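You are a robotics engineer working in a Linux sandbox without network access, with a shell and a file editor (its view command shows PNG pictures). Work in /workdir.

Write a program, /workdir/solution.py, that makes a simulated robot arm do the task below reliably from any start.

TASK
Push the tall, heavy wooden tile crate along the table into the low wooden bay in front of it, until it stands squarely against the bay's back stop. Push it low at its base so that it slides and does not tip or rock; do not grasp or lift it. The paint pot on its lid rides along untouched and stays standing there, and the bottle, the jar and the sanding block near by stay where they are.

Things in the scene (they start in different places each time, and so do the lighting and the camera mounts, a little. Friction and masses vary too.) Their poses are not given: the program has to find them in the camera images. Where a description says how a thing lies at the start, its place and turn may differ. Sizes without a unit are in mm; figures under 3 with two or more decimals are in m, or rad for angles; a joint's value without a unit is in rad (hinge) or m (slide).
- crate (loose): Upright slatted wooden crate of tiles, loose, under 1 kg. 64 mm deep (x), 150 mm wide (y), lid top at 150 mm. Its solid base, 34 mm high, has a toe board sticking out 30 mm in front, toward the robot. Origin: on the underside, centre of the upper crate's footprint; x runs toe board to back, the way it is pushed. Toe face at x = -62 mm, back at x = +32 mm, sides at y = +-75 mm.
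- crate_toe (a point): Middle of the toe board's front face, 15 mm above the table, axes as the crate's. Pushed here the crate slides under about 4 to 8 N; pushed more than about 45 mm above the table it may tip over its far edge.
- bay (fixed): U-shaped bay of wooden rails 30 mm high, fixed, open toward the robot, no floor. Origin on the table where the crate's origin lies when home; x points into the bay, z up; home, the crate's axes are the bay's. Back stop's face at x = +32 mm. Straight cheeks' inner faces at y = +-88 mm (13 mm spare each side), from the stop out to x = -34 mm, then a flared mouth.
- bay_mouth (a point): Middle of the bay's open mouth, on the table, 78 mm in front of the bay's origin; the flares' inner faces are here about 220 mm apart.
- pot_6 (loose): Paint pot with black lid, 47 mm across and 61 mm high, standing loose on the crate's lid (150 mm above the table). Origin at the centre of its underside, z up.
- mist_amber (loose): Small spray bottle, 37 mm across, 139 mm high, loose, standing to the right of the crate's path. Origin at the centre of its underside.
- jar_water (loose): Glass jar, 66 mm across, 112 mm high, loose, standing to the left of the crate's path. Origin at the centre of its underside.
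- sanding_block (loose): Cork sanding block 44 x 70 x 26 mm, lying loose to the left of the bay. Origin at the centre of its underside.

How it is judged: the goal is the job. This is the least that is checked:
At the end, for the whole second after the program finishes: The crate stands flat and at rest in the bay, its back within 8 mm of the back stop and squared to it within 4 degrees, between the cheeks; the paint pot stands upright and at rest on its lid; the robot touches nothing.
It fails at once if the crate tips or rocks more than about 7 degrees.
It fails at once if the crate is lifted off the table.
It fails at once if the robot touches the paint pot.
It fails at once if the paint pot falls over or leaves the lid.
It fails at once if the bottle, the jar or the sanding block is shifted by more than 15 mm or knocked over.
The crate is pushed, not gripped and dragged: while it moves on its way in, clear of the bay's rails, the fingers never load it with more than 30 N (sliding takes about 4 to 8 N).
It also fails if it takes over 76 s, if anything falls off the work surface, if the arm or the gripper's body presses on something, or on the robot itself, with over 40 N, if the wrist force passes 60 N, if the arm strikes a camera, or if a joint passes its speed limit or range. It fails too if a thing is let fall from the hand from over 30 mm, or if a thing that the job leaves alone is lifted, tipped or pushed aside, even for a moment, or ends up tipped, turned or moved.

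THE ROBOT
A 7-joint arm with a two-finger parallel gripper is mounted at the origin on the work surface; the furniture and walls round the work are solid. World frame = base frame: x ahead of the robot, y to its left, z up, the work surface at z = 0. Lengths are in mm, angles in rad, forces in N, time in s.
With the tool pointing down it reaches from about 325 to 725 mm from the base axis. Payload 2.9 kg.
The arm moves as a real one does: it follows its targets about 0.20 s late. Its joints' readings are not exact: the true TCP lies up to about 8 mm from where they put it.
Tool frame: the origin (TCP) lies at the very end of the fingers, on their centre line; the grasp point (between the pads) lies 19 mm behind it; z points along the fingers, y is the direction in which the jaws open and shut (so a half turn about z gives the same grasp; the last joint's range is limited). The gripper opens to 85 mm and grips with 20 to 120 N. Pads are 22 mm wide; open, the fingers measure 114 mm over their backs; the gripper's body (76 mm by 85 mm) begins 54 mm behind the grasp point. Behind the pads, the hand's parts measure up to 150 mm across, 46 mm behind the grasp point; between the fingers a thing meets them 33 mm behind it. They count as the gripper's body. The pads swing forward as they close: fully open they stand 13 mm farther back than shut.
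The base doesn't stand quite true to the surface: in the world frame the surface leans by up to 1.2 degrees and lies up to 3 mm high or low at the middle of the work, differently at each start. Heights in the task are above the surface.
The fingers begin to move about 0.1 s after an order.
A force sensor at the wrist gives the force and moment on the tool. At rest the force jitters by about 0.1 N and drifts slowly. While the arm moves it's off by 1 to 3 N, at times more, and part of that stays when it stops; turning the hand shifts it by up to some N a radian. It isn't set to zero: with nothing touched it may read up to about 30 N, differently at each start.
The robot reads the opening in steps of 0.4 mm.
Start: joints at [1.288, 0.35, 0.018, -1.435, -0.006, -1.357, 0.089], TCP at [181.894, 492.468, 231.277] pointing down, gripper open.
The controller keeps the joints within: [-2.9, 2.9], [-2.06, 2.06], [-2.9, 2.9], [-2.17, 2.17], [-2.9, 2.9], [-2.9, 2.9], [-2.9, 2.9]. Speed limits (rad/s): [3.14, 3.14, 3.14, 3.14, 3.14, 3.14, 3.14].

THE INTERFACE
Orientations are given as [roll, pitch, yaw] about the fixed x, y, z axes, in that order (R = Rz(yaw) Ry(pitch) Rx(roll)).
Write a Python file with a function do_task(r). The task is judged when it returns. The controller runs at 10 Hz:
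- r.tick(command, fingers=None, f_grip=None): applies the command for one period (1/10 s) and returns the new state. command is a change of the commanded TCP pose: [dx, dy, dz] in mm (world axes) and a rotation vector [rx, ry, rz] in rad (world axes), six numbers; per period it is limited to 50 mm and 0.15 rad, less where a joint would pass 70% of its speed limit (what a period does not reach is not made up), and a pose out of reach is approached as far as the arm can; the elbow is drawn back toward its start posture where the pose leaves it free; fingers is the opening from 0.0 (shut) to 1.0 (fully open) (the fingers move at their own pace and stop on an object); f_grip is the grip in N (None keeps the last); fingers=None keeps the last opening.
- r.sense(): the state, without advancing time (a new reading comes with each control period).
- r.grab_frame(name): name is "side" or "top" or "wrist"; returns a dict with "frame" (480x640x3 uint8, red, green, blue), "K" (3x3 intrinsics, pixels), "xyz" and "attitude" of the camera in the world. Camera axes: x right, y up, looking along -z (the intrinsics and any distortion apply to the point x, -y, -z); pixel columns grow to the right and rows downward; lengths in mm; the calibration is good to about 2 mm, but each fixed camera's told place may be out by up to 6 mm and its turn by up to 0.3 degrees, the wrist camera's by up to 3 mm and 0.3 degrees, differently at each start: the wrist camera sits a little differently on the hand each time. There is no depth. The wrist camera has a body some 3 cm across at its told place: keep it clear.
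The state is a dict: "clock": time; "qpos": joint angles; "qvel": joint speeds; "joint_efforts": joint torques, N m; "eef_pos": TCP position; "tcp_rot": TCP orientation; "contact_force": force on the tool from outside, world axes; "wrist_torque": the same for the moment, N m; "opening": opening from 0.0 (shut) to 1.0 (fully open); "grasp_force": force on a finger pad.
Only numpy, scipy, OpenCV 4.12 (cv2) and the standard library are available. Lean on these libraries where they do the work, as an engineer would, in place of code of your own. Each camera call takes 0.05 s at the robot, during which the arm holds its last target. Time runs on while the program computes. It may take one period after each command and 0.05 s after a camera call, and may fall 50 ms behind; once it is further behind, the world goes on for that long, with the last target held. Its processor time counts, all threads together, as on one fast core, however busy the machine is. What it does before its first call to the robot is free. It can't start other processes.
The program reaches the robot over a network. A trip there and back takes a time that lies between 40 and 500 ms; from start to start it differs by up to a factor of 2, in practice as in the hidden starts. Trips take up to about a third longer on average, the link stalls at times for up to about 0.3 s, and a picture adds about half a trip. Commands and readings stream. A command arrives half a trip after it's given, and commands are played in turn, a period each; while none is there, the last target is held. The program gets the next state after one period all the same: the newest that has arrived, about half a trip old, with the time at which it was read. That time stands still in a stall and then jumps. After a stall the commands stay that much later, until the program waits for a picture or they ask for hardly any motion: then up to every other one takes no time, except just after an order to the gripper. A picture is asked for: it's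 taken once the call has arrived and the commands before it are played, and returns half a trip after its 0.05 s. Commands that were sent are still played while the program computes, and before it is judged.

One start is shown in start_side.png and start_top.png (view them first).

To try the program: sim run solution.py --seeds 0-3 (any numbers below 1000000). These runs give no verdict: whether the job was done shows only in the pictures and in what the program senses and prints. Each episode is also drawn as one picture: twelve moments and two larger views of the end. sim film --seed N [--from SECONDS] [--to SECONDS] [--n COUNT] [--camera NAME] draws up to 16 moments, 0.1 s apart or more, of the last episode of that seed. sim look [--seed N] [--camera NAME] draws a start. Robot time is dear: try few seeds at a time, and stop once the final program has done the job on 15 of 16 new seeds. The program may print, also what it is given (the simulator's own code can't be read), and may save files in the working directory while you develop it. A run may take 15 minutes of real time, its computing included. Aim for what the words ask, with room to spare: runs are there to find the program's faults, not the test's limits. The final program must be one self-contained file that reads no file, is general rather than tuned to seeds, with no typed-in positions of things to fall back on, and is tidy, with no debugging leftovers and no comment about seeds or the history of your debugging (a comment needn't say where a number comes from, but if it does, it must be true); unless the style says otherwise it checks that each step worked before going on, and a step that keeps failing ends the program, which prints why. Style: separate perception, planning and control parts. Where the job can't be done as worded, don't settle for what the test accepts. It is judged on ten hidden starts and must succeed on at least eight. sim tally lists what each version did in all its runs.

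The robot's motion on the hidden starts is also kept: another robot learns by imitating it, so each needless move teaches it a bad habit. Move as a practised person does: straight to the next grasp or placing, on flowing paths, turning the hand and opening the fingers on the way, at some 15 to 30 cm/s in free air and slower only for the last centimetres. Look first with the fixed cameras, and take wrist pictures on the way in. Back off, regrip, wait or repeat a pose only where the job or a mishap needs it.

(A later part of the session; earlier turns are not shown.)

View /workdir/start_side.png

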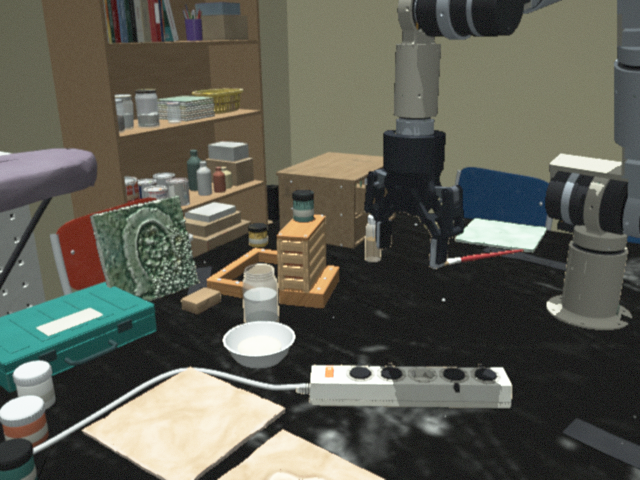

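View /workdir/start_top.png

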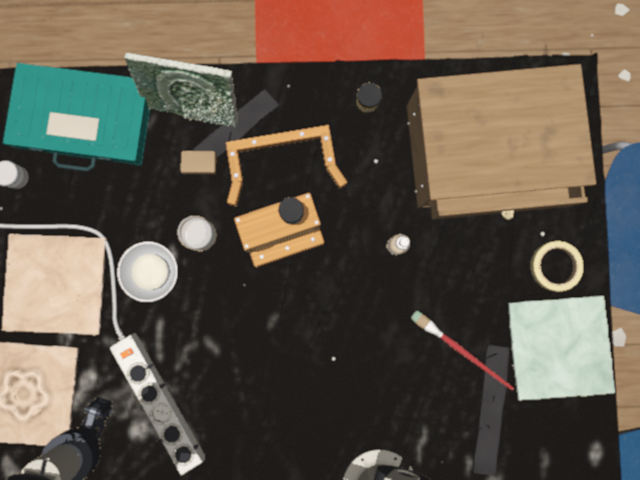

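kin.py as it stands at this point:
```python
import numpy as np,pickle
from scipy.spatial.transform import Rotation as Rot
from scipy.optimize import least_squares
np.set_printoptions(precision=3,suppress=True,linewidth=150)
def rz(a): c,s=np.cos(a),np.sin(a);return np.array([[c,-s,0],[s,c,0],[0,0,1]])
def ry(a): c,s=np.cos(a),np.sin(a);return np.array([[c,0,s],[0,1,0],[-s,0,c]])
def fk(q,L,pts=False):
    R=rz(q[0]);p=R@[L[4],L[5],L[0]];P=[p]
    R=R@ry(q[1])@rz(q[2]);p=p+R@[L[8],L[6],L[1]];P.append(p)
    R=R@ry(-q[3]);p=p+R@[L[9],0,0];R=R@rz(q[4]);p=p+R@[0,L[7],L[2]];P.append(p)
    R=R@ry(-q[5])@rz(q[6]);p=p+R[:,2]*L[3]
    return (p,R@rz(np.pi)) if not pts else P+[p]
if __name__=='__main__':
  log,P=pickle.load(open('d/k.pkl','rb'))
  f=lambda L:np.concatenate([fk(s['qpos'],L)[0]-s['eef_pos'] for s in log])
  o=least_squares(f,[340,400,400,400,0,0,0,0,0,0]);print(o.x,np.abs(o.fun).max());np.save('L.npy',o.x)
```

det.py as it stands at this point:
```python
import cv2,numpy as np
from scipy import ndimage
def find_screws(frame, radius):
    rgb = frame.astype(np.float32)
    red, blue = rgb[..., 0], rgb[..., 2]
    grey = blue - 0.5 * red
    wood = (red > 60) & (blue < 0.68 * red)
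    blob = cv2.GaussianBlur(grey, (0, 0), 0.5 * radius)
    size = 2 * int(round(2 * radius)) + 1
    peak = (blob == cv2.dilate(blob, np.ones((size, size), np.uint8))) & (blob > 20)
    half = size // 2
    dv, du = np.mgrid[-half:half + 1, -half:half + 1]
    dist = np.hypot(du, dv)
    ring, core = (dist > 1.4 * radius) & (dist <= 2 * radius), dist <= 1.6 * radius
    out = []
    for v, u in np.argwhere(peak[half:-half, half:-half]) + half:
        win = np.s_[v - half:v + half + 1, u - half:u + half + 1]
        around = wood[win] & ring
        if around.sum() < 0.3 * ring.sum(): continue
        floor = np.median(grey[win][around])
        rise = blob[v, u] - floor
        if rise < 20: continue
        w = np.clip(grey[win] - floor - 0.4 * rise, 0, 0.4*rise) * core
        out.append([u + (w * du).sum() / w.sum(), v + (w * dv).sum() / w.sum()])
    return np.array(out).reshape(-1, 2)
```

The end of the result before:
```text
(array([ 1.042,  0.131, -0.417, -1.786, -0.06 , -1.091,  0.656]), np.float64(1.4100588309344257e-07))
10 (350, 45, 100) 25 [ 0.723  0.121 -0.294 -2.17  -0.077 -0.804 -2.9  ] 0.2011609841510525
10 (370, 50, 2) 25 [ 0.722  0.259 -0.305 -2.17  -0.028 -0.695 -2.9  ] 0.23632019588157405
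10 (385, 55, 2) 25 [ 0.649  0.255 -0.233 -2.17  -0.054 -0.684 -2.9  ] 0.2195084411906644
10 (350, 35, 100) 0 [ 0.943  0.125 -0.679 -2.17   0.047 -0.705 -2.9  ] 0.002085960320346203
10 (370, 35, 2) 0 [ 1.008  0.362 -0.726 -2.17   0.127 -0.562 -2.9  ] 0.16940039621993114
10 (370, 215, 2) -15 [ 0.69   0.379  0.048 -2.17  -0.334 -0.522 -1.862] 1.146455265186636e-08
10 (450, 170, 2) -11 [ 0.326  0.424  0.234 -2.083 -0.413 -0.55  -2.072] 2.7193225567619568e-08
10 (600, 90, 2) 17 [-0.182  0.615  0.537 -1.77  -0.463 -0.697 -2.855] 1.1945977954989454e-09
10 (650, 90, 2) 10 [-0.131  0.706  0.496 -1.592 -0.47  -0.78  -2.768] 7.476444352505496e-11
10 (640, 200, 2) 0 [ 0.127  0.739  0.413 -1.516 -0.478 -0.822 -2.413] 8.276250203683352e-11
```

```bash
cd /workdir; cat > ik2.py <<'E'
from kin import *
L=np.load('L.npy')
def sweep(p,R,q):
    for q1 in np.arange(-.3,1.9,.3):
        def c(x):
            a,B=fk(np.r_[q1,x],L);return np.r_[(a-p)/300,Rot.from_matrix(B@R.T).as_rotvec()]
        o=least_squares(c,q);q=o.x;print('   ',round(q1,1),q,round(o.cost,6))
for t,p,h in [(10,(385,55,2),20),(5,(385,55,2),20),(10,(385,35,2),0),(10,(450,170,2),-11),(10,(600,90,2),17)]:
    R=rz(np.radians(h))@ry(-np.radians(t))@rz(np.pi)@np.diag([1,-1,-1]);print(t,p,h)
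    sweep(np.array(p),R,np.array([.3,.4,-2,0,-.7,-2.6]))
E
python3 ik2.py
```

```text
10 (385, 55, 2) 20
    -0.3 [ 0.223  0.614 -2.408 -0.313 -0.391 -2.92 ] 0.0
    0.0 [ 0.253  0.271 -2.332 -0.133 -0.395 -3.115] 0.0
    0.3 [ 0.309 -0.068 -2.247  0.1   -0.415 -3.342] 0.0
    0.6 [ 0.412 -0.428 -2.152  0.427 -0.472 -3.64 ] 0.0
    0.9 [ 0.652 -0.877 -2.051  0.924 -0.664 -4.065] 0.0
    1.2 [ 1.096 -1.346 -2.049  1.376 -1.022 -4.278] 0.005982
    1.5 [ 0.849 -1.277 -2.172  1.12  -0.689 -3.928] 0.043507
    1.8 [-0.786 -1.293 -2.443 -1.034 -0.831 -2.342] 0.055086
5 (385, 55, 2) 20
    -0.3 [ 0.262  0.633 -2.336 -0.304 -0.524 -2.923] 0.0
    0.0 [ 0.288  0.285 -2.262 -0.147 -0.52  -3.096] 0.0
    0.3 [ 0.343 -0.06  -2.18   0.057 -0.533 -3.294] 0.0
    0.6 [ 0.449 -0.423 -2.089  0.353 -0.579 -3.559] 0.0
    0.9 [ 0.701 -0.882 -1.986  0.838 -0.758 -3.968] 0.0
    1.2 [ 1.119 -1.34  -1.995  1.288 -1.065 -4.189] 0.00783
    1.5 [ 0.888 -1.279 -2.136  1.058 -0.757 -3.864] 0.051543
    1.8 [-0.733 -1.284 -2.412 -0.919 -0.853 -2.409] 0.070449
10 (385, 35, 2) 0
    -0.3 [ 0.219  0.6   -2.433 -0.457 -0.395 -2.452] 0.0
    0.0 [ 0.248  0.263 -2.36  -0.287 -0.386 -2.635] 0.0
    0.3 [ 0.304 -0.07  -2.276 -0.051 -0.393 -2.86 ] 0.0
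    0.6 [ 0.405 -0.42  -2.18   0.296 -0.434 -3.177] 0.0
    0.9 [ 0.641 -0.864 -2.069  0.844 -0.605 -3.658] 0.0
    1.2 [ 1.093 -1.339 -2.059  1.342 -0.965 -3.923] 0.005831
    1.5 [ 0.837 -1.262 -2.188  1.049 -0.637 -3.536] 0.043224
    1.8 [-0.787 -1.299 -2.444 -1.074 -0.878 -1.984] 0.051395
10 (450, 170, 2) -11
    -0.3 [ 0.456  0.992 -2.235 -0.845 -0.701 -1.654] 0.0
    0.0 [ 0.409  0.619 -2.169 -0.654 -0.603 -1.845] 0.0
    0.3 [ 0.421  0.265 -2.09  -0.435 -0.553 -2.052] 0.0
    0.6 [ 0.481 -0.091 -1.997 -0.141 -0.538 -2.31 ] 0.0
    0.9 [ 0.614 -0.487 -1.884  0.294 -0.584 -2.676] 0.0
    1.2 [ 1.04  -1.123 -1.747  1.085 -0.924 -3.26 ] 0.0
    1.5 [ 1.24  -1.351 -1.873  1.286 -0.946 -3.232] 0.026559
    1.8 [ 1.113 -1.303 -2.045  1.125 -0.694 -2.979] 0.109326
10 (600, 90, 2) 17
    -0.3 [ 0.629  0.696 -1.809 -0.592 -0.727 -2.749] 0.0
    0.0 [ 0.62   0.296 -1.706 -0.254 -0.677 -3.024] 0.0
    0.3 [ 0.69  -0.126 -1.585  0.148 -0.701 -3.334] 0.0
    0.6 [ 0.893 -0.661 -1.449  0.712 -0.857 -3.71 ] 0.0
    0.9 [ 1.356 -1.388 -1.472  1.452 -1.208 -3.995] 0.008227
    1.2 [ 1.335 -1.379 -1.693  1.415 -0.954 -3.889] 0.085017
    1.5 [ 1.293 -1.355 -1.891  1.349 -0.727 -3.731] 0.234029
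    1.8 [-1.308 -1.388 -2.235 -1.425 -0.944 -2.487] 0.309728
```

```bash
cd /workdir; cat > t2.py <<'E'
from kin import *
log,P=pickle.load(open('d/k.pkl','rb'))
for s in log[::2]: print(round(s['clock'],1),s['qpos'])
E
python3 t2.py
cat > dist.py <<'E'
from det import *
from kin import *
import glob,itertools
ref=pickle.load(open(sorted(glob.glob('d/p*'))[0],'rb'))['top']
def back(f,uv,z):
    R=Rot.from_euler('xyz',f['attitude']).as_matrix()@np.diag([1,-1,-1])
    d=(R@np.linalg.inv(f['K'])@np.c_[uv,np.ones(len(uv))].T).T
    return f['xyz']+d*((z-f['xyz'][2])/d[:,2])[:,None]
sift=cv2.SIFT_create();k0,d0=sift.detectAndCompute(ref['frame'],None)
out={}
for i in range(10,42):
    im=np.ascontiguousarray(cv2.imread(f'looks/{i}.png')[...,::-1]);k,d=sift.detectAndCompute(im,None)
    m=[a for a,b in cv2.BFMatcher().knnMatch(d,d0,2) if a.distance<.75*b.distance]
    H,inl=cv2.findHomography(np.array([k[a.queryIdx].pt for a in m]),np.array([k0[a.trainIdx].pt for a in m]),cv2.RANSAC,2)
    f=dict(ref);f['frame']=cv2.warpPerspective(im,H,(640,480));out[i]=f
pickle.dump(out,open('looks/w.pkl','wb'))
E
python3 dist.py
```

```text
0.0 [ 1.284  0.35   0.022 -1.441 -0.006 -1.356  0.091]
0.2 [ 1.284  0.349  0.022 -1.441 -0.006 -1.356  0.091]
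0.4 [ 1.288  0.339  0.01  -1.45  -0.006 -1.349  0.104]
0.6 [ 1.286  0.318 -0.013 -1.482 -0.006 -1.332  0.133]
0.8 [ 1.272  0.285 -0.048 -1.53  -0.006 -1.306  0.18 ]
1.0 [ 1.255  0.248 -0.089 -1.585 -0.006 -1.275  0.24 ]
1.2 [ 1.233  0.209 -0.134 -1.64  -0.013 -1.246  0.309]
1.4 [ 1.205  0.174 -0.18  -1.69  -0.024 -1.217  0.381]
1.6 [ 1.17   0.146 -0.224 -1.731 -0.037 -1.188  0.452]
1.8 [ 1.129  0.126 -0.263 -1.761 -0.05  -1.162  0.517]
2.0 [ 1.085  0.116 -0.294 -1.78  -0.062 -1.138  0.57 ]
2.2 [ 1.042  0.113 -0.317 -1.791 -0.07  -1.118  0.613]
2.4 [ 1.002  0.113 -0.33  -1.796 -0.075 -1.104  0.645]
2.6 [ 0.969  0.113 -0.332 -1.798 -0.079 -1.096  0.663]
2.8 [ 0.955  0.111 -0.322 -1.8   -0.082 -1.094  0.67 ]
3.0 [ 0.943  0.108 -0.307 -1.803 -0.085 -1.094  0.673]
4.0 [ 0.923  0.104 -0.285 -1.806 -0.089 -1.094  0.676]
4.2 [ 0.922  0.1   -0.28  -1.819 -0.1   -1.08   0.693]
4.4 [ 0.929  0.091 -0.274 -1.861 -0.138 -1.031  0.752]
4.6 [ 0.953  0.08  -0.271 -1.935 -0.214 -0.945  0.868]
4.8 [ 0.984  0.077 -0.271 -2.012 -0.308 -0.857  1.009]
5.0 [ 1.027  0.077 -0.283 -2.086 -0.415 -0.774  1.169]
5.2 [ 1.063  0.087 -0.304 -2.127 -0.485 -0.727  1.272]
5.4 [ 1.077  0.094 -0.316 -2.139 -0.509 -0.711  1.307]
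5.6 [ 1.077  0.098 -0.32  -2.141 -0.513 -0.709  1.312]
6.5 [ 1.077  0.099 -0.321 -2.141 -0.513 -0.708  1.313]
6.7 [ 1.08   0.106 -0.328 -2.144 -0.515 -0.699  1.317]
6.9 [ 1.117  0.138 -0.37  -2.155 -0.516 -0.659  1.329]
7.1 [ 1.194  0.198 -0.457 -2.163 -0.497 -0.595  1.331]
7.3 [ 1.288  0.288 -0.566 -2.167 -0.427 -0.509  1.299]
7.5 [ 1.343  0.369 -0.636 -2.168 -0.343 -0.438  1.249]
7.7 [ 1.368  0.422 -0.668 -2.168 -0.278 -0.392  1.208]
7.9 [ 1.374  0.438 -0.678 -2.168 -0.253 -0.378  1.193]
8.1 [ 1.375  0.44  -0.679 -2.168 -0.249 -0.376  1.191]
9.1 [ 1.376  0.441 -0.679 -2.168 -0.247 -0.376  1.191]
9.3 [ 1.394  0.454 -0.699 -2.168 -0.229 -0.366  1.181]
9.5 [ 1.447  0.503 -0.758 -2.168 -0.157 -0.335  1.14 ]
9.7 [ 1.531  0.586 -0.839 -2.169 -0.017 -0.286  1.054]
9.9 [ 1.596  0.67  -0.901 -2.169  0.139 -0.244  0.951]
10.1 [ 1.643  0.743 -0.943 -2.17   0.287 -0.21   0.851]
10.3 [ 1.669  0.787 -0.965 -2.17   0.381 -0.192  0.787]
10.5 [ 1.68   0.799 -0.971 -2.17   0.41  -0.186  0.77 ]
10.7 [ 1.682  0.801 -0.973 -2.17   0.414 -0.185  0.769]
```

```bash
cd /workdir; cat > perc.py <<'E'
import cv2
import numpy as np
from scipy.optimize import least_squares
from scipy.spatial.transform import Rotation
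from det import find_screws
TOE_SCREWS = np.array([[-47, y, 34.5] for y in (-55, 0, 55)])
LID_SCREWS = np.array([[x, y, 150.5] for x in (-26, 26) for y in (-69, 69)])
CRATE_SCREWS = np.vstack([TOE_SCREWS, LID_SCREWS])
BAY_SCREWS = np.array([[x, s * y, 30.5] for x, y in ((42, 50), (25.5, 98), (-20, 98)) for s in (-1, 1)])
class Cam:
    def __init__(s,f):
        s.K,s.c=f['K'],f['xyz'];s.R=Rotation.from_euler('xyz',f['attitude']).as_matrix()@np.diag([1,-1,-1])
    def project(s,X): c=(X-s.c)@s.R@s.K.T;return c[...,:2]/c[...,2:]
    def back(s,uv,z):
        d=np.c_[uv,np.ones(len(uv))]@np.linalg.inv(s.K).T@s.R.T
        return s.c+d*((z-s.c[2])/d[:,2])[:,None]
def match(cam,uv,M,tol=5):
    seen=np.array([cam.back(uv,z)[:,:2]@[1,1j] for z in M[:,2]]);m=M[:,:2]@[1,1j];best=None
    for a in range(len(m)):
      for b in range(a):
        d=seen[a][:,None]-seen[b][None];span=m[a]-m[b]
        if abs(span)<90: continue
        for i,j in np.argwhere((np.abs(np.abs(d)-abs(span))<tol)&((d/span).real>0)):
            t=d[i,j]/span;t/=abs(t);o=(seen[a,i]+seen[b,j]-t*(m[a]+m[b]))/2
            e=np.abs(seen-(o+t*m)[:,None]);sc=np.minimum(e.min(1),tol).sum()
            if best is None or sc<best[0]: best=(sc,o,np.angle(t),e.min(1)<tol,e.argmin(1))
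    return best
if __name__=='__main__':
    import pickle;np.set_printoptions(precision=1,suppress=True)
    W=pickle.load(open('looks/w.pkl','rb'));out=[];res=[]
    for i,f in W.items():
        cam=Cam(f);uv=find_screws(f['frame'],2.1);c=match(cam,uv,CRATE_SCREWS);b=match(cam,uv,BAY_SCREWS)
        rel=(c[1]-b[1])*np.exp(-1j*b[2])
        out.append([c[1].real,c[1].imag,c[2],b[1].real,b[1].imag,b[2]])
        print(i,c[3].sum(),b[3].sum(),np.array([c[1].real,c[1].imag,np.degrees(c[2]),b[1].real,b[1].imag,np.degrees(b[2])]),np.array([rel.real,rel.imag,np.degrees(c[2]-b[2])]))
        res.append((cam.back(uv[b[4]],30.5)[:,:2]@[1,1j]-b[1])*np.exp(-1j*b[2]))
    print(np.median(np.real(res),0),np.median(np.imag(res),0));np.save('starts.npy',out)
E
python3 perc.py
```

```text
10 7 6 [497.7  92.    7.5 641.2 116.   -0.3] [-143.4  -24.7    7.8]
11 7 6 [496.7 208.3 -11.4 651.  177.7  -2.5] [-155.5   23.9   -8.9]
12 7 6 [501.6 125.7  -8.6 650.1 144.    0.3] [-148.6  -17.4   -8.9]
13 7 6 [482.2  90.1  -9.5 642.8  69.5   1.9] [-159.9   25.8  -11.3]
14 7 6 [525.3  98.6   3.4 652.   79.2  -2.6] [-127.4   13.6    5.9]
15 7 6 [531.7  87.2  -5.8 672.5 103.9  -2.2] [-140.   -22.    -3.7]
16 7 6 [498.2 123.1  11.8 634.7 162.6   3.5] [-138.7  -31.     8.3]
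17 7 6 [498.2  92.1   6.5 651.7 113.    4. ] [-154.6  -10.2    2.5]
18 7 6 [515.7 180.    0.1 641.4 173.7  -1.5] [-125.8    2.9    1.6]
19 7 6 [525.   96.6  -0.9 673.9  79.9  -1.9] [-149.4   11.8    0.9]
20 7 6 [515.4  31.7  18.2 659.8  78.3   6.9] [-149.   -28.8   11.2]
21 7 6 [519.2 105.7 -10.3 658.5  75.3  -1.4] [-140.    27.1   -9. ]
22 7 6 [519.  177.5  17.1 668.8 174.2   9.3] [-147.2   27.5    7.7]
23 7 6 [517.3  79.2  -7.6 654.9  57.8  -0.9] [-137.9   19.1   -6.7]
24 7 6 [488.2  51.8  -3.  630.2  65.9   6.5] [-142.7    2.    -9.4]
25 7 6 [534.4  92.1  10.5 693.3 125.2   3.9] [-160.9  -22.     6.5]
26 7 6 [485.8  63.    2.9 616.   84.2  10.4] [-131.9    2.7   -7.5]
27 7 6 [504.3 128.2  -4.  633.5 119.6   3. ] [-128.5   15.4   -7. ]
28 7 6 [525.4 130.9   7.8 683.8 135.8  -2.4] [-158.1  -11.5   10.2]
29 7 6 [515.8  93.9  -0.7 672.4 130.3   1.9] [-157.7  -31.3   -2.6]
30 7 6 [524.2  73.6  -1.3 658.6  72.9   8.1] [-132.9   19.8   -9.4]
31 7 6 [498.2  55.6  -1.5 630.1 101.2   5.8] [-135.8  -32.1   -7.3]
32 7 6 [481.2 127.8   7.  620.6 109.9   3.1] [-138.1   25.5    3.8]
33 7 6 [525.5  50.8   2.8 666.9  64.2   1.8] [-141.8   -9.     1. ]
34 7 6 [533.2 169.2  18.5 680.1 177.1   9.3] [-146.3   16.     9.2]
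35 7 6 [529.2  96.   -5.  666.9 116.2  -1.6] [-137.1  -24.1   -3.3]
36 7 6 [502.1  86.8  13.  637.5  98.7   4.5] [-135.9   -1.2    8.5]
37 7 6 [503.3  51.6   0.3 651.5  84.9  10.2] [-151.7   -6.4   -9.9]
38 7 6 [562.5  93.8   8.9 684.4 141.2   8.9] [-127.8  -28.1    0. ]
39 7 6 [506.2 171.9  -3.4 647.8 162.2   2.7] [-141.    16.5   -6.2]
40 7 6 [515.7 133.2  -5.8 650.4 103.7  -2. ] [-135.7   24.9   -3.8]
41 7 6 [544.8 150.   14.8 670.5 188.7  12.6] [-131.1  -10.3    2.1]
[ 42.1  42.2  25.   25.2 -20.  -20. ] [-50.   50.1 -98.1  98.2 -98.2  98.1]
```

```bash
cd /workdir; cat > ik3.py <<'E'
from kin import *
L=np.load('L.npy');S=np.load('starts.npy')
def ik(p,R,q3,q):
    def c(x):
        a,B=fk(np.r_[x[:2],q3,x[2:]],L);return np.r_[(a-p)/300,((B-R)).ravel()]
    return least_squares(c,q,method='lm').x
Q3=np.arange(1.0,-1.01,-.1)
def rng(p,R):
    q=np.array([-.3,.3,-2,-.3,-.7,-2.3]);o=[]
    for q3 in Q3: q=ik(p,R,q3,q);o.append(q)
    o=np.array(o);ok=o[:,2]>-2.17
    n=np.argmax(ok);q7=o[:,5]
    return Q3[n],q7[n],q7[10],np.interp(3.383,-q7,Q3)
def pose(x,y,h,back,z,t):
    return np.array([x-back*np.cos(h),y-back*np.sin(h),z]),rz(h)@ry(-np.radians(t))@rz(np.pi)@np.diag([1,-1,-1])
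np.set_printoptions(precision=2)
for i,s in enumerate(S):
    print(i+10,np.array(rng(*pose(*s[:3],85,2,8))),np.array(rng(*pose(*s[3:],70,2,8))))
E
python3 ik3.py
```

```text
10 [ 0.   -2.91 -2.91 -0.56] [ 1.   -2.16 -2.79 -0.81]
11 [ 0.6  -1.77 -2.13 -1.  ] [ 1.   -2.02 -2.63 -1.  ]
12 [ 0.2  -2.24 -2.38 -1.  ] [ 1.   -2.13 -2.76 -0.9 ]
13 [-0.1  -2.49 -2.41 -1.  ] [ 1.   -2.29 -2.94 -0.59]
14 [ 0.3  -2.6  -2.8  -0.67] [ 1.   -2.18 -2.82 -0.78]
15 [ 0.4  -2.32 -2.59 -0.89] [ 1.   -2.17 -2.79 -0.88]
16 [ 0.1  -2.87 -2.94 -0.53] [ 1.   -2.15 -2.78 -0.83]
17 [ 0.   -2.88 -2.88 -0.59] [ 1.   -2.27 -2.91 -0.66]
18 [ 0.5  -2.17 -2.49 -1.  ] [ 1.   -2.03 -2.65 -1.  ]
19 [ 0.3  -2.48 -2.69 -0.78] [ 1.   -2.22 -2.85 -0.78]
20 [ 0.2  -3.29 -3.42  0.06] [ 1.   -2.41 -3.05 -0.46]
21 [ 0.3  -2.21 -2.41 -1.  ] [ 1.   -2.22 -2.86 -0.73]
22 [ 0.5  -2.62 -2.96 -0.51] [ 1.   -2.31 -2.93 -0.67]
23 [ 0.2  -2.41 -2.55 -0.92] [ 1.   -2.26 -2.9  -0.66]
24 [-0.2  -2.87 -2.72 -0.74] [ 1.   -2.39 -3.05 -0.44]
25 [ 0.4  -2.76 -3.03 -0.43] [ 1.   -2.3  -2.91 -0.73]
26 [-0.2  -3.   -2.85 -0.61] [ 1.   -2.44 -3.11 -0.36]
27 [ 0.2  -2.36 -2.49 -0.98] [ 1.   -2.21 -2.86 -0.71]
28 [ 0.4  -2.56 -2.84 -0.64] [ 1.   -2.13 -2.74 -1.  ]
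29 [ 0.2  -2.55 -2.69 -0.78] [ 1.   -2.22 -2.84 -0.81]
30 [ 0.2  -2.6  -2.74 -0.73] [ 1.   -2.44 -3.09 -0.4 ]
31 [-0.1  -2.84 -2.76 -0.7 ] [ 1.   -2.31 -2.96 -0.56]
32 [-0.1  -2.83 -2.76 -0.7 ] [ 1.   -2.22 -2.87 -0.67]
33 [ 0.2  -2.79 -2.93 -0.54] [ 1.   -2.32 -2.96 -0.59]
34 [ 0.6  -2.63 -3.04 -0.42] [ 1.   -2.32 -2.93 -0.68]
35 [ 0.4  -2.32 -2.59 -0.89] [ 1.   -2.16 -2.78 -0.89]
36 [ 0.   -3.09 -3.09 -0.37] [ 1.   -2.29 -2.94 -0.59]
37 [ 0.   -2.83 -2.83 -0.63] [ 1.   -2.46 -3.12 -0.37]
38 [ 0.7  -2.53 -3.   -0.46] [ 1.   -2.37 -2.99 -0.58]
39 [ 0.4  -2.15 -2.41 -1.  ] [ 1.   -2.15 -2.78 -0.87]
40 [ 0.3  -2.25 -2.45 -1.  ] [ 1.   -2.15 -2.78 -0.84]
41 [ 0.7  -2.53 -3.   -0.47] [ 1.   -2.36 -2.98 -0.59]
```

```bash
cd /workdir; cat > ik4.py <<'E'
exec(open('ik3.py').read().split('np.set_print')[0])
Q3=np.arange(1.0,-1.01,-.05)
def rng(p,R):
    q=np.array([-.3,.3,-2,-.3,-.7,-2.3]);o=[]
    for q3 in Q3: q=ik(p,R,q3,q);o.append(q)
    o=np.array(o);n=np.argmax(o[:,2]>-2.17);return Q3[n],o[n,5],o[20,5]
def pose(x,y,h,back,z,t,l):
    return np.array([x-back*np.cos(h),y-back*np.sin(h),z]),rz(h)@Rot.from_euler('x',-l,degrees=True).as_matrix()@ry(-np.radians(t))@rz(np.pi)@np.diag([1,-1,-1])
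np.set_printoptions(precision=2)
X=list(S[[10,26,16,0,1]])+[np.array([480,40,np.radians(20),0,0,0])]
for s in X:
  print(s[:2],np.degrees(s[2]))
  for t in (6,9):
    print('  ',t,*[np.array(rng(*pose(*s[:3],80,5,t,l))) for l in (0,4,8,12)],'look',*[np.array(rng(*pose(*s[:3],100,100,t,l))) for l in (0,8)])
for s in S[[10,27,1]]: print(*[np.array(rng(*pose(*s[3:],70,5,9,l))) for l in (0,4,8,12)])
E
python3 ik4.py
```

```text
[515.37  31.73] 18.190728381873367
   6 [ 0.4  -3.15 -3.39] [ 0.25 -3.07 -3.23] [ 0.1  -2.98 -3.04] [-0.05 -2.89 -2.85] look [ 0.85 -3.24 -3.39] [ 0.4  -3.07 -3.15]
   9 [ 0.25 -3.26 -3.43] [ 0.1  -3.17 -3.24] [-0.1  -3.11 -3.02] [-0.25 -3.02 -2.79] look [ 0.55 -3.32 -3.42] [ 0.15 -3.12 -3.15]
[502.1   86.81] 13.01024568614525
   6 [ 0.25 -2.94 -3.1 ] [ 0.15 -2.83 -2.92] [ 0.1  -2.69 -2.76] [ 0.05 -2.57 -2.6 ] look [ 0.6 -3.  -3.1] [ 0.4  -2.78 -2.85]
   9 [ 0.05 -3.05 -3.09] [-0.05 -2.93 -2.89] [-0.15 -2.81 -2.69] [-0.2  -2.67 -2.52] look [ 0.3  -3.04 -3.09] [ 0.1  -2.81 -2.83]
[485.78  62.96] 2.868998016666231
   6 [-0.   -2.88 -2.88] [-0.05 -2.75 -2.72] [-0.05 -2.59 -2.56] [-0.05 -2.46 -2.43] look [ 0.3  -2.85 -2.89] [ 0.2  -2.62 -2.66]
   9 [-0.2  -3.   -2.84] [-0.25 -2.84 -2.65] [-0.25 -2.67 -2.48] [-0.3  -2.55 -2.33] look [-0.   -2.86 -2.86] [-0.05 -2.62 -2.61]
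[497.69  91.98] 7.527164331171059
   6 [ 0.2  -2.81 -2.93] [ 0.15 -2.68 -2.77] [ 0.1  -2.56 -2.62] [ 0.1  -2.42 -2.48] look [ 0.5  -2.85 -2.94] [ 0.4  -2.63 -2.71]
   9 [-0.  -2.9 -2.9] [-0.05 -2.75 -2.71] [-0.1  -2.61 -2.54] [-0.15 -2.49 -2.39] look [ 0.25 -2.88 -2.91] [ 0.15 -2.64 -2.67]
[496.68 208.3 ] -11.360339984270952
   6 [ 0.9  -1.69 -2.21] [ 1.   -1.61 -2.13] [ 1.   -1.58 -2.08] [ 1.   -1.56 -2.04] look [ 1.   -1.93 -2.21] [ 1.   -1.8  -2.11]
   9 [ 0.65 -1.72 -2.11] [ 0.9  -1.57 -2.04] [ 1.   -1.51 -2.  ] [ 1.   -1.49 -1.96] look [ 1.   -1.87 -2.14] [ 1.   -1.75 -2.05]
[480.  40.] 20.0
   6 [ 0.05 -3.38 -3.41] [-0.15 -3.33 -3.22] [-0.3  -3.26 -3.02] [-0.4  -3.15 -2.81] look [ 0.3  -3.37 -3.4 ] [-0.1  -3.16 -3.14]
   9 [-0.1  -3.52 -3.45] [-0.3  -3.48 -3.24] [-0.45 -3.43 -3.  ] [-0.55 -3.34 -2.74] look [ 0.1  -3.42 -3.43] [-0.35 -3.2  -3.15]
[ 1.   -2.4  -3.05] [ 1.   -2.32 -2.93] [ 1.   -2.25 -2.82] [ 1.   -2.19 -2.7 ]
[ 1.   -2.45 -3.12] [ 1.   -2.37 -2.99] [ 1.   -2.29 -2.87] [ 1.   -2.22 -2.75]
[ 1.   -2.01 -2.62] [ 1.   -1.97 -2.53] [ 1.   -1.93 -2.45] [ 1.   -1.91 -2.39]
```

```bash
cd /workdir; cat > solution.py <<'E'
"""Push the tile crate into its bay.

The top camera finds the crate and the bay by their screw heads. On the way in, one wrist
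picture places the toe board relative to the hand. Both open fingers then push low on the toe
board: with two contacts the crate follows the hand, which steers it between the cheeks until
the wrist sensor feels the back stop. A last top picture checks the result.

Units are mm, rad, N and s. Poses are 4x4 matrices.
"""
from itertools import combinations

import cv2
import numpy as np
from scipy.interpolate import BPoly
from scipy.optimize import least_squares
from scipy.spatial.transform import Rotation, Slerp

# The crate and the bay, each in its own frame.
TOE_X, BACK_X, HALF_WIDTH, LID_Z = -62.0, 32.0, 75.0, 150.0
CHEEK_Y, CHEEK_END_X, FLARE_SLOPE = 88.0, -34.0, 0.5
POT_RADIUS = 23.5
SCREW_RADIUS = 4.0
TOE_SCREWS = np.array([[-47.0, y, 34.5] for y in (-55, 0, 55)])
LID_SCREWS = np.array([[x, y, 150.5] for x in (-26, 26) for y in (-69, 69)])
CRATE_SCREWS = np.vstack([TOE_SCREWS, LID_SCREWS])
BAY_SCREWS = np.array([[x, side * y, 30.5]
                       for x, y in ((42, 50), (25, 98), (-20, 98)) for side in (-1, 1)])

# The robot.
PERIOD = 0.1
JOINT_LIMITS = np.array([2.9, 2.06, 2.9, 2.17, 2.9, 2.9, 2.9])
LINKS = np.array([[0, 65.6, 227.8], [0, -57.0, 423.9], [0, -52.65, 385.3], [0, 0, 312.8]])
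FINGER_EDGE = np.array([-11.0, 0.0, -13.0])  # between the open fingers' leading edges, tool frame
FINGER_HALF_SPAN = 48.0

# The push.
PUSH_HEIGHT = 17.0
HAND_TILT = np.radians(8)   # keeps the gripper's body clear of the slats and the pot
HAND_LEAN = np.radians(5)   # sideways lean that eases the last joint when it is near its limit
SEAT_ZONE = 6.0             # the back stop is expected within this of its measured place
AIR_SPEED, TOUCH_SPEED, PUSH_SPEED, SEAT_SPEED = 260.0, 30.0, 70.0, 6.0
AIR_ACCEL, PUSH_ACCEL, TURN_SPEED = 600.0, 120.0, 1.35
SEAT_FORCE, JAM_FORCE = 5.0, 20.0
HOME_GAP, HOME_ANGLE = 3.0, np.radians(2)
ATTEMPTS = 3


class Failure(Exception):
    """A step that cannot be made to work."""


def pose(xyz=(0, 0, 0), rpy=(0, 0, 0)):
    matrix = np.eye(4)
    matrix[:3, :3] = Rotation.from_euler("xyz", rpy).as_matrix()
    matrix[:3, 3] = xyz
    return matrix


def transform(matrix, points):
    return points @ matrix[:3, :3].T + matrix[:3, 3]


def planar(matrix):
    """x, y and heading of a pose."""
    return np.array([matrix[0, 3], matrix[1, 3], np.arctan2(matrix[1, 0], matrix[0, 0])])


def pose_step(start, end):
    """Shift and rotation vector, in world axes, that take one pose to another."""
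    turn = Rotation.from_matrix(end[:3, :3] @ start[:3, :3].T)
    return np.r_[end[:3, 3] - start[:3, 3], turn.as_rotvec()]


# ---------------------------------------------------------------------------- perception

class Picture:
    """A camera frame with its geometry."""

    def __init__(self, shot):
        self.rgb = shot["frame"].astype(np.float32)
        self.K = np.asarray(shot["K"])
        self.centre = np.asarray(shot["xyz"])
        self.axes = Rotation.from_euler("xyz", shot["attitude"]).as_matrix() * [1, -1, -1]

    def project(self, points):
        rays = (points - self.centre) @ self.axes @ self.K.T
        return rays[:, :2] / rays[:, 2:]

    def on_level(self, pixels, height):
        """Where the pixels' rays meet a level plane, as complex numbers x + iy."""
        rays = np.c_[pixels, np.ones(len(pixels))] @ np.linalg.inv(self.K).T @ self.axes.T
        points = self.centre + rays * ((height - self.centre[2]) / rays[:, 2:])
        return points[:, 0] + 1j * points[:, 1]

    def pixels_per_mm(self, height):
        """Scale at the middle of the picture for things at the given height."""
        return self.K[0, 0] * self.axes[2, 2] / (height - self.centre[2])


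def find_screws(picture, height, wood_share):
    """Pixel centres of pale round spots that have wood along at least this share of their rim."""
    radius = SCREW_RADIUS * picture.pixels_per_mm(height)
    red, blue = picture.rgb[..., 0], picture.rgb[..., 2]
    pale = blue - 0.5 * red  # near zero on the wood, lit or shaded
    wood = (red > 50) & (blue < 0.75 * red)
    smooth = cv2.GaussianBlur(pale, (0, 0), 0.5 * radius)
    half = int(round(2 * radius))
    peaks = (smooth == cv2.dilate(smooth, np.ones((2 * half + 1,) * 2, np.uint8))) & (smooth > 20)
    dv, du = np.mgrid[-half:half + 1, -half:half + 1]
    reach = np.hypot(du, dv) / radius
    rim, head, core = (reach > 1.4) & (reach <= 2), reach <= 1.6, reach <= 0.6
    centres = []
    for v, u in np.argwhere(peaks[half:-half, half:-half]) + half:
        window = np.s_[v - half:v + half + 1, u - half:u + half + 1]
        around = wood[window] & rim
        if around.sum() < wood_share * rim.sum() or wood[window][core].mean() > 0.4:
            continue
        level = pale[window] - np.median(pale[window][around])
        contrast = level[core].mean()
        if contrast > 20:
            weight = np.clip(level / contrast - 0.35, 0, 0.4) * head
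            centres.append([u + np.average(du, weights=weight), v + np.average(dv, weights=weight)])
    return np.array(centres).reshape(-1, 2)


def match_pattern(picture, pixels, screws, tolerance=5.0):
    """Best placing of a screw pattern, facing away from the robot, on the spots seen.

    Returns its pose, the screws that found a spot, and those spots.
    """
    seen = np.array([picture.on_level(pixels, z) for z in screws[:, 2]])
    model = screws[:, 0] + 1j * screws[:, 1]
    best_cost, best = np.inf, (np.eye(4), screws[:0], pixels[:0])
    for a, b in combinations(range(len(model)), 2):
        span = model[a] - model[b]
        if abs(span) < 90:
            continue
        spans = seen[a][:, None] - seen[b]
        alike = (abs(abs(spans) - abs(span)) < 1.5 * tolerance) & ((spans / span).real > 0)
        for i, j in np.argwhere(alike):
            heading = np.angle(spans[i, j] / span)
            turned = model * np.exp(1j * heading)
            origin = (seen[a, i] + seen[b, j] - turned[a] - turned[b]) / 2
            misses = abs(seen - (origin + turned)[:, None])
            cost = np.minimum(misses.min(axis=1), tolerance).sum()
            if cost < best_cost:
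                found = misses.min(axis=1) < tolerance
                best_cost = cost
                best = (pose((origin.real, origin.imag, 0), (0, 0, heading)),
                        screws[found], pixels[misses.argmin(axis=1)[found]])
    return best


def locate(picture, pixels, screws, needed, free, table=None):
    """Pose of a screw pattern, or None if it is not clearly there.

    `free` picks which of x, y, z, roll, pitch, yaw are fitted. `table` is any pose lying flat
    on the table: it lends its lean.
    """
    guess, matched, spots = match_pattern(picture, pixels, screws)
    if len(matched) < needed:
        return None
    if table is not None:
        turn = planar(guess)[2] - planar(table)[2]
        guess[:3, :3] = (table @ pose(rpy=(0, 0, turn)))[:3, :3]

    def placed(values):
        change = np.zeros(6)
        change[free] = values
        return guess @ pose(change[:3], change[3:])

    def misses(values):
        return (picture.project(transform(placed(values), matched)) - spots).ravel()

    fit = least_squares(misses, np.zeros(len(free)), x_scale="jac")
    return placed(fit.x) if abs(fit.fun).max() < 1.5 else None


def see_scene(shot):
    """Poses of the crate and the bay from the top camera, or None."""
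    picture = Picture(shot)
    pixels = find_screws(picture, LID_Z / 2, wood_share=0.3)
    crate = locate(picture, pixels, CRATE_SCREWS, 6, [0, 1, 3, 4, 5])
    if crate is None:
        return None
    bay = locate(picture, pixels, BAY_SCREWS, 4, [0, 1, 5], table=crate)
    return None if bay is None else (crate, bay)


def see_toe(shot, expected):
    """Pose of the crate as the hand sees it, from the toe board's screws, or None."""
    picture = Picture(shot)
    pixels = find_screws(picture, TOE_SCREWS[0, 2], wood_share=0.8)
    crate = locate(picture, pixels, TOE_SCREWS, 3, [0, 1, 2, 5], table=expected)
    if crate is None:
        return None
    error = pose_step(expected, crate)
    return crate if np.linalg.norm(error[:3]) < 30 and abs(error[5]) < 0.06 else None


def see_result(shot, bay):
    """Pose of the crate from the top camera and whether the pot stands on it, or None."""
    picture = Picture(shot)
    pixels = find_screws(picture, LID_Z / 2, wood_share=0.3)
    crate = locate(picture, pixels, CRATE_SCREWS, 4, [0, 1, 5], table=bay)
    return None if crate is None else (crate, pot_stands(picture, crate))


def pot_stands(picture, crate):
    """A standing pot shows its black lid over the crate's."""
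    corners = picture.project(transform(crate, LID_SCREWS[[0, 1, 3, 2]]))
    lid = np.zeros(picture.rgb.shape[:2], np.uint8)
    cv2.fillConvexPoly(lid, np.round(corners).astype(np.int32), 1)
    colours = picture.rgb[lid > 0]
    dark = colours.max(axis=1) < 0.6 * np.percentile(colours[:, 0], 80)
    black = dark & (np.ptp(colours, axis=1) < 25)
    return black.sum() > 0.35 * np.pi * (POT_RADIUS * picture.pixels_per_mm(LID_Z)) ** 2


# ------------------------------------------------------------------------------ planning

def bezier(points):
    return BPoly(np.asarray(points, float)[:, None], [0, 1])


def plan_slide(start):
    """Path (x, y, heading in the bay's frame) from `start` to just past home, and where along
    the toe board to push.

    The crate follows two fingers as long as the friction force that it needs passes between
    them and is not too slanted. The path keeps both demands low and stays clear of the rails.
    """
    friction_radius = 75.0
    x0, y0, heading0 = start
    run = -20.0 - x0
    if run < 40:  # already between the cheeks: too late to steer sideways
        share = np.linspace(0, 1, 60)
        return np.c_[x0 + share * (SEAT_ZONE - x0), np.full(60, y0),
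                     heading0 * np.clip(1 - 2 * share, 0, 1)], 0.0
    outline = np.array([x + 1j * side * HALF_WIDTH for x in (BACK_X, 0, TOE_X) for side in (-1, 1)])
    share = np.linspace(0, 1, 25)

    def curve(values):
        return bezier(np.vstack([[y0, heading0], values[:6].reshape(3, 2) / [1, 100], [0, 0], [0, 0]]))

    def demands(values):
        path = curve(values)
        (y, heading), (slope, turning) = path(share).T, path(share, 1).T / run
        slant = np.tan(np.arctan(slope) - heading)
        force_line = TOE_X * slant - friction_radius ** 2 * turning
        points = (x0 + run * share + 1j * y)[:, None] + np.exp(1j * heading)[:, None] * outline
        room = CHEEK_Y + FLARE_SLOPE * np.maximum(CHEEK_END_X - points.real, 0) - abs(points.imag)
        return np.r_[(slant / 0.5) ** 2, ((force_line - values[6]) / FINGER_HALF_SPAN) ** 2,
                     np.maximum(8 - room, 0).ravel() / 4, values[6] / 25]

    straight = np.r_[np.outer([0.75, 0.5, 0.25], [y0, 100 * heading0]).ravel(), 0]
    values = least_squares(demands, straight, method="lm", ftol=1e-3).x
    x = np.linspace(x0, SEAT_ZONE, 200)
    return np.c_[x, curve(values)(np.minimum((x - x0) / run, 1))], np.clip(values[6], -12, 12)


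def pushing_pose(offset, lean):
    """The hand in the crate's frame, on the toe board, with its camera on the robot's side."""
    hand = pose(rpy=(-lean, 0, 0)) @ pose(rpy=(np.pi, HAND_TILT, np.pi))
    hand[:3, 3] = [TOE_X, offset, PUSH_HEIGHT] - hand[:3, :3] @ FINGER_EDGE
    return hand


def looking_pose(crate, lean):
    """The hand above the spot before the toe board, where its camera sees that board."""
    return crate @ pose((-32, 0, 145)) @ pushing_pose(0, lean)


def forward_kinematics(joints):
    rotation, position = np.eye(3), np.zeros(3)
    for index, angle in enumerate(joints * [1, 1, 1, -1, 1, -1, 1]):
        axis = np.array([0.0, 1, 0] if index % 2 else [0.0, 0, 1])
        rotation = rotation @ cv2.Rodrigues(angle * axis)[0]
        if index % 2 == 0:
            position = position + rotation @ LINKS[index // 2]
    return position, rotation * [-1, -1, 1]


def reach_error(hand, wind):
    """How far the arm stays from a pose, with a modest swing of the elbow and with the last
    joint wound to the side given by the sign `wind`."""
    def misses(joints):
        position, rotation = forward_kinematics(joints)
        return np.r_[position - hand[:3, 3], 200 * (rotation - hand[:3, :3]).ravel()]

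    limits = JOINT_LIMITS - 0.04
    limits[2] = 0.65
    guess = [0.3, 0.5, 0, -1.9, 0, -0.6, 2.6 * wind]
    fit = least_squares(misses, guess, bounds=(-limits, limits), ftol=1e-2, gtol=1e-1, max_nfev=25)
    return np.linalg.norm(fit.fun)


def choose_posture(crate, bay):
    """Side to wind the last joint to, and the hand's lean, that reach the whole push."""
    errors = {}
    for wind, lean in ((-1, 0.0), (-1, HAND_LEAN), (1, 0.0), (1, -HAND_LEAN)):
        hand = pushing_pose(0, lean)
        keys = looking_pose(crate, lean), crate @ pose((-15, 0, 0)) @ hand, bay @ hand
        errors[wind, lean] = max(reach_error(key, wind) for key in keys)
        if errors[wind, lean] < 0.5:
            break
    return min(errors, key=errors.get)


def timed(positions, rotations, speeds, accels):
    """One pose per control period along a path, from rest to rest, within the limits given."""
    lengths = np.maximum(np.linalg.norm(np.diff(positions, axis=0), axis=1), 1e-6)
    turns = np.maximum((rotations[1:] * rotations[:-1].inv()).magnitude(), 1e-9)
    speed = np.minimum(speeds, np.r_[0, TURN_SPEED * lengths[1:] / turns[1:], 0])
    gain = 2 * np.broadcast_to(accels, speed.shape)[1:] * lengths
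    for i in range(len(lengths)):
        speed[i + 1] = min(speed[i + 1], np.sqrt(speed[i] ** 2 + gain[i]))
    for i in reversed(range(len(lengths))):
        speed[i] = min(speed[i], np.sqrt(speed[i + 1] ** 2 + gain[i]))
    times = np.r_[0, np.cumsum(2 * lengths / (speed[1:] + speed[:-1]))]
    ticks = np.linspace(0, times[-1], int(np.ceil(times[-1] / PERIOD)) + 1)[1:]
    poses = np.tile(np.eye(4), (len(ticks), 1, 1))
    poses[:, :3, :3] = Slerp(times, rotations)(ticks).as_matrix()
    poses[:, :3, 3] = np.transpose([np.interp(ticks, times, axis) for axis in positions.T])
    return poses


def plan_approach(hand, goal, crate, wind):
    """Arc to the looking pose that stays above the bottle and the jar and behind the crate."""
    share = np.linspace(0, 1, 120)
    start, end = hand[:3, 3], goal[:3, 3]
    bow = min(1.0, np.linalg.norm(end - start) / 400) * (crate[:3, :3] @ [-50, 0, 70])
    turn = pose_step(hand, goal)[3:]
    angle = np.linalg.norm(turn)
    if angle > 1 and turn[2] * wind > 0:  # the last joint winds against the hand's turn
        turn *= 1 - 2 * np.pi / angle
    rotations = Rotation.from_rotvec(np.outer(share, turn)) * Rotation.from_matrix(hand[:3, :3])
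    positions = bezier([start, end + bow, end])(share)
    travelled = np.r_[0, np.cumsum(np.linalg.norm(np.diff(positions, axis=0), axis=1))]
    positions = bezier([start, end + bow, end])(np.interp(share * travelled[-1], travelled, share))
    return timed(positions, rotations, AIR_SPEED, AIR_ACCEL)


def plan_push(hand, bay, slide, contact):
    """One motion: down from `hand`, forward on to the toe board, and along the slide."""
    pushing = np.array([bay @ pose((x, y, 0), (0, 0, heading)) @ contact for x, y, heading in slide])
    touch = pushing[0, :3, 3]
    ahead = (bay @ pose(rpy=(0, 0, slide[0, 2])))[:3, 0]
    share = np.linspace(0, 1, 120, endpoint=False)
    corner = touch - 32 * ahead
    descent = bezier([hand[:3, 3], corner, corner, touch])(share)
    aligning = Slerp([0, 1], Rotation.from_matrix([hand[:3, :3], pushing[0, :3, :3]]))
    to_touch = np.linalg.norm(descent - touch, axis=1)
    speeds = np.r_[np.clip(4 * to_touch, TOUCH_SPEED, AIR_SPEED),
                   np.where(slide[:, 0] < -SEAT_ZONE, PUSH_SPEED, SEAT_SPEED)]
    accels = np.r_[np.full(len(descent), AIR_ACCEL), np.full(len(slide), PUSH_ACCEL)]
    rotations = Rotation.concatenate([aligning(share), Rotation.from_matrix(pushing[:, :3, :3])])
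    return timed(np.vstack([descent, pushing[:, :3, 3]]), rotations, speeds, accels)


def plan_retreat(hand, bay):
    """Straight back off the toe board, then curving up."""
    share = np.linspace(0, 1, 60)
    offsets = bezier([[0, 0, 0], [-35, 0, 0], [-45, 0, 40]])(share)
    rotations = Rotation.from_matrix([hand[:3, :3]] * len(share))
    return timed(hand[:3, 3] + offsets @ bay[:3, :3].T, rotations, AIR_SPEED, AIR_ACCEL / 2)


def is_home(crate_in_bay):
    x, y, heading = crate_in_bay
    return abs(x) < HOME_GAP and abs(y) < CHEEK_Y - HALF_WIDTH + 2 and abs(heading) < HOME_ANGLE


# ------------------------------------------------------------------------------- control

def tcp_pose(state):
    return pose(state["eef_pos"], state["tcp_rot"])


class Arm:
    """Streams poses to the robot and keeps track of the commanded one."""

    def __init__(self, robot):
        self.robot = robot
        self.target = tcp_pose(robot.sense())
        self.command(self.target)  # engages the controller, which may shift the hand a little

    def command(self, target):
        state = self.robot.tick(pose_step(self.target, target), fingers=1.0)
        self.target = target
        return state

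    def follow(self, poses):
        for target in poses:
            self.command(target)

    def take_up_pose(self):
        """Carry on from where the hand really is, once it is at rest."""
        state = self.robot.sense()
        for _ in range(15):
            if abs(state["qvel"]).max() < 0.015:
                break
            state = self.command(self.target)
        self.target = tcp_pose(state)

    def confirm_arrival(self):
        error = pose_step(self.target, tcp_pose(self.robot.sense()))
        if np.linalg.norm(error[:3]) > 10 or np.linalg.norm(error[3:]) > 0.05:
            self.take_up_pose()

    def look(self, camera, interpret, *known):
        """What `interpret` makes of a picture, or None if several pictures show nothing."""
        for _ in range(3):
            result = interpret(self.robot.grab_frame(camera), *known)
            if result is not None:
                return result
        return None

    def push(self, poses, home, bay):
        """Follow the push until the force tells that the crate has stopped; say how it ended."""
        free, sliding = [self.robot.sense()["contact_force"]], []
        for target in poses:
            state = self.command(target)
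            to_go = (home[:3, 3] - state["eef_pos"]) @ bay[:3, 0]
            force = state["contact_force"] - np.median(free, axis=0)
            resistance = -force @ bay[:3, 0]
            if np.linalg.norm(force) > JAM_FORCE:
                return "blocked"
            if (state["eef_pos"] - home[:3, 3]) @ bay[:3, 2] > 30:
                free.append(state["contact_force"])
            elif to_go > SEAT_ZONE or len(sliding) < 3:
                sliding.append(resistance)
            elif resistance > np.median(sliding[-8:]) + SEAT_FORCE:
                return "stop felt"
        return "no stop felt"


def find_toe(arm, crate, wind, lean):
    """Go to the looking pose and locate the crate from there, trying a little higher if needed."""
    for rise in (0, 40):
        goal = pose((0, 0, rise)) @ looking_pose(crate, lean)
        arm.follow(plan_approach(arm.target, goal, crate, wind))
        seen = arm.look("wrist", see_toe, crate)
        if seen is not None:
            arm.confirm_arrival()
            return seen
    raise Failure("the wrist camera does not find the toe board")


def push_crate_home(robot):
    arm = Arm(robot)
    scene = arm.look("top", see_scene)
    if scene is None:
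        raise Failure("the top camera does not find the crate and the bay")
    crate, bay = scene
    wind, lean = choose_posture(crate, bay)
    for _ in range(ATTEMPTS):
        start = planar(np.linalg.inv(bay) @ crate)
        slide, offset = plan_slide(start)
        contact = pushing_pose(offset, lean)
        arm.take_up_pose()

        # The top camera tells where the bay is from the crate, the wrist camera where the
        # crate is from the hand: so the errors of camera mount and joint readings drop out.
        near_crate = find_toe(arm, crate, wind, lean)
        near_bay = near_crate @ np.linalg.inv(pose((*start[:2], 0), (0, 0, start[2])))
        ending = arm.push(plan_push(arm.target, near_bay, slide, contact), near_bay @ contact, near_bay)
        arm.follow(plan_retreat(arm.target, near_bay))

        result = arm.look("top", see_result, bay)
        if result is None:
            raise Failure(f"the top camera does not find the crate after the push ({ending})")
        crate, pot_standing = result
        x, y, heading = planar(np.linalg.inv(bay) @ crate)
        print(f"push ended, {ending}: crate {-x:.1f} mm from the stop, {y:.1f} mm off centre, "
              f"{np.degrees(heading):.1f} deg off square")
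        if not pot_standing:
            raise Failure("the paint pot is not seen standing on the lid")
        if is_home((x, y, heading)):
            return
    raise Failure(f"the crate is not home after {ATTEMPTS} pushes")


def do_task(r):
    try:
        push_crate_home(r)
        print("done: the crate is home")
    except Failure as reason:
        print(f"stopped: {reason}")
E
cat > off.py <<'E'
from solution import *
import pickle,time
np.set_printoptions(precision=2,suppress=True,linewidth=170)
W=pickle.load(open('looks/w.pkl','rb'))
for i,f in W.items():
    t0=time.process_time();c,b=see_scene(f);t1=time.process_time();p=choose_posture(c,b);t2=time.process_time()
    st=planar(np.linalg.inv(b)@c);sl,off=plan_slide(st);t3=time.process_time()
    d=np.gradient(sl,axis=0);slant=np.tan(np.arctan(d[:,1]/d[:,0])-sl[:,2]);fl=-62*slant-75**2*d[:,2]/d[:,0]-off
    a=plan_approach(pose([181.9,492.5,231.3],[np.pi,0,1.2217]),looking_pose(c,p[1]),c,p[0]);t4=time.process_time()
    pu=plan_push(a[-1],b,sl,pushing_pose(off,p[1]));t5=time.process_time()
    print(i,st*[1,1,57.3],np.array(p),np.array([off,abs(slant).max(),abs(fl).max()]),len(a),len(pu),see_result(f,b)[1],np.diff([t0,t1,t2,t3,t4,t5]))
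print(pushing_pose(0,0))
log,P=pickle.load(open('d/k.pkl','rb'));c,b=see_scene(P[0]['top'])
for p in P: print(len(find_screws(Picture(p['wrist']),34,.8)),pose_step(c,see_toe(p['wrist'],c)),forward_kinematics(p['s']['qpos'])[0]-p['s']['eef_pos'])
E
python3 off.py
```

```text
10 [-142.53  -21.89    7.78] [-1.    0.09] [0.45 0.1  8.45] 24 59 True [0.02 0.07 0.   0.   0.  ]
11 [-155.46   25.69   -8.59] [-1.  0.] [-0.47  0.1   8.61] 19 60 True [0.02 0.01 0.   0.   0.  ]
12 [-148.33  -16.27   -8.77] [-1.  0.] [-9.69  0.15 17.79] 22 60 True [0.01 0.01 0.   0.   0.  ]
13 [-157.94   27.06  -11.32] [-1.  0.] [-0.74  0.09  8.13] 22 61 True [0.01 0.01 0.01 0.   0.  ]
14 [-127.6    14.99    5.96] [-1.  0.] [ 9.11  0.17 17.13] 24 56 True [0.01 0.01 0.   0.   0.  ]
15 [-140.26  -21.24   -3.55] [-1.  0.] [-7.9   0.16 17.99] 24 59 True [0.01 0.01 0.   0.   0.  ]
16 [-139.11  -28.58    8.08] [-1.    0.09] [-0.2   0.15 12.14] 23 59 True [0.01 0.03 0.01 0.   0.  ]
17 [-153.07   -7.33    2.47] [-1.    0.09] [0.01 0.03 2.58] 24 61 True [0.01 0.03 0.   0.   0.  ]
18 [-126.21    3.77    1.84] [-1.  0.] [0.48 0.06 5.47] 21 56 True [0.01 0.01 0.   0.   0.  ]
19 [-149.56   13.06    0.89] [-1.  0.] [1.63 0.1  9.35] 23 60 True [0.01 0.01 0.   0.   0.  ]
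20 [-147.    -25.69   11.1 ] [1. 0.] [0.89 0.1  8.73] 34 60 True [0.02 0.05 0.01 0.   0.  ]
21 [-138.82   28.68   -8.86] [-1.  0.] [-0.25  0.15 11.9 ] 22 59 True [0.01 0.01 0.01 0.   0.  ]
22 [-144.9    29.12    7.76] [-1.    0.09] [12.    0.26 32.69] 22 59 True [0.01 0.03 0.   0.   0.  ]
23 [-137.52   21.5    -6.45] [-1.  0.] [-0.05  0.12  9.27] 23 58 True [0.01 0.01 0.01 0.   0.  ]
24 [-140.85    4.1    -9.57] [-1.    0.09] [-2.42  0.08  9.22] 24 59 True [0.01 0.03 0.01 0.   0.  ]
25 [-160.62  -18.      6.49] [-1.    0.09] [0.2  0.07 5.67] 25 61 True [0.01 0.07 0.   0.   0.  ]
26 [-131.85    2.98   -7.5 ] [-1.    0.09] [-1.66  0.06  8.07] 24 57 True [0.01 0.07 0.   0.   0.  ]
27 [-127.77   17.38   -6.81] [-1.  0.] [-0.42  0.1   7.94] 22 56 True [0.01 0.01 0.01 0.   0.  ]
28 [-158.59  -10.22   10.41] [-1.  0.] [1.3  0.05 7.38] 23 61 True [0.01 0.02 0.   0.   0.  ]
29 [-156.35  -28.68   -2.73] [-1.  0.] [-8.11  0.18 19.16] 23 61 True [0.01 0.01 0.01 0.   0.  ]
30 [-132.82   22.01   -9.01] [-1.  0.] [-0.79  0.11  9.22] 24 58 True [0.01 0.02 0.01 0.   0.  ]
31 [-136.38  -28.28   -7.52] [-1.    0.09] [-12.     0.3   36.63] 24 58 True [0.01 0.03 0.   0.   0.  ]
32 [-136.66   27.9     3.89] [-1.    0.09] [12.    0.24 27.64] 22 58 True [0.01 0.03 0.   0.   0.  ]
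33 [-139.89   -8.21    0.97] [-1.    0.09] [-0.22  0.06  5.01] 25 58 True [0.01 0.04 0.   0.   0.  ]
34 [-143.79   17.46    9.16] [-1.    0.09] [11.63  0.18 19.53] 23 59 True [0.01 0.03 0.01 0.   0.  ]
35 [-135.96  -21.11   -3.49] [-1.  0.] [-8.65  0.18 18.49] 23 57 True [0.01 0.01 0.   0.   0.  ]
36 [-136.16    0.33    8.59] [ 1.   -0.09] [ 3.25  0.1  10.27] 34 57 True [0.01 0.07 0.   0.   0.  ]
37 [-149.78   -3.06  -10.07] [-1.    0.09] [-4.68  0.12 11.73] 25 60 True [0.01 0.03 0.   0.   0.  ]
38 [-127.58  -27.87    0.05] [-1.    0.09] [-10.72   0.25  25.84] 25 56 True [0.01 0.03 0.   0.   0.  ]
39 [-140.17   17.19   -6.16] [-1.  0.] [-0.25  0.08  6.87] 20 58 True [0.01 0.01 0.   0.   0.  ]
40 [-136.03   25.22   -3.65] [-1.  0.] [ 2.99  0.14 14.79] 22 58 True [0.01 0.01 0.01 0.   0.  ]
41 [-130.78   -8.97    2.35] [-1.    0.09] [-0.06  0.06  4.28] 23 57 True [0.01 0.03 0.   0.   0.  ]
[[ -0.99   0.     0.14 -71.08]
 [  0.     1.     0.     0.  ]
 [ -0.14   0.    -0.99   2.6 ]
 [  0.     0.     0.     1.  ]]
5 [ -6.95 -10.06  -3.92   0.     0.    -0.01] [-0.05  0.01  0.  ]
11 [ -6.85 -10.2   -4.27   0.     0.    -0.01] [-0.04  0.01  0.02]
3 [ -6.06 -10.33  -2.57   0.     0.    -0.01] [-0.04  0.03  0.01]
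3 [ -5.   -10.3   -0.57   0.     0.    -0.01] [-0.04  0.04 -0.01]
```

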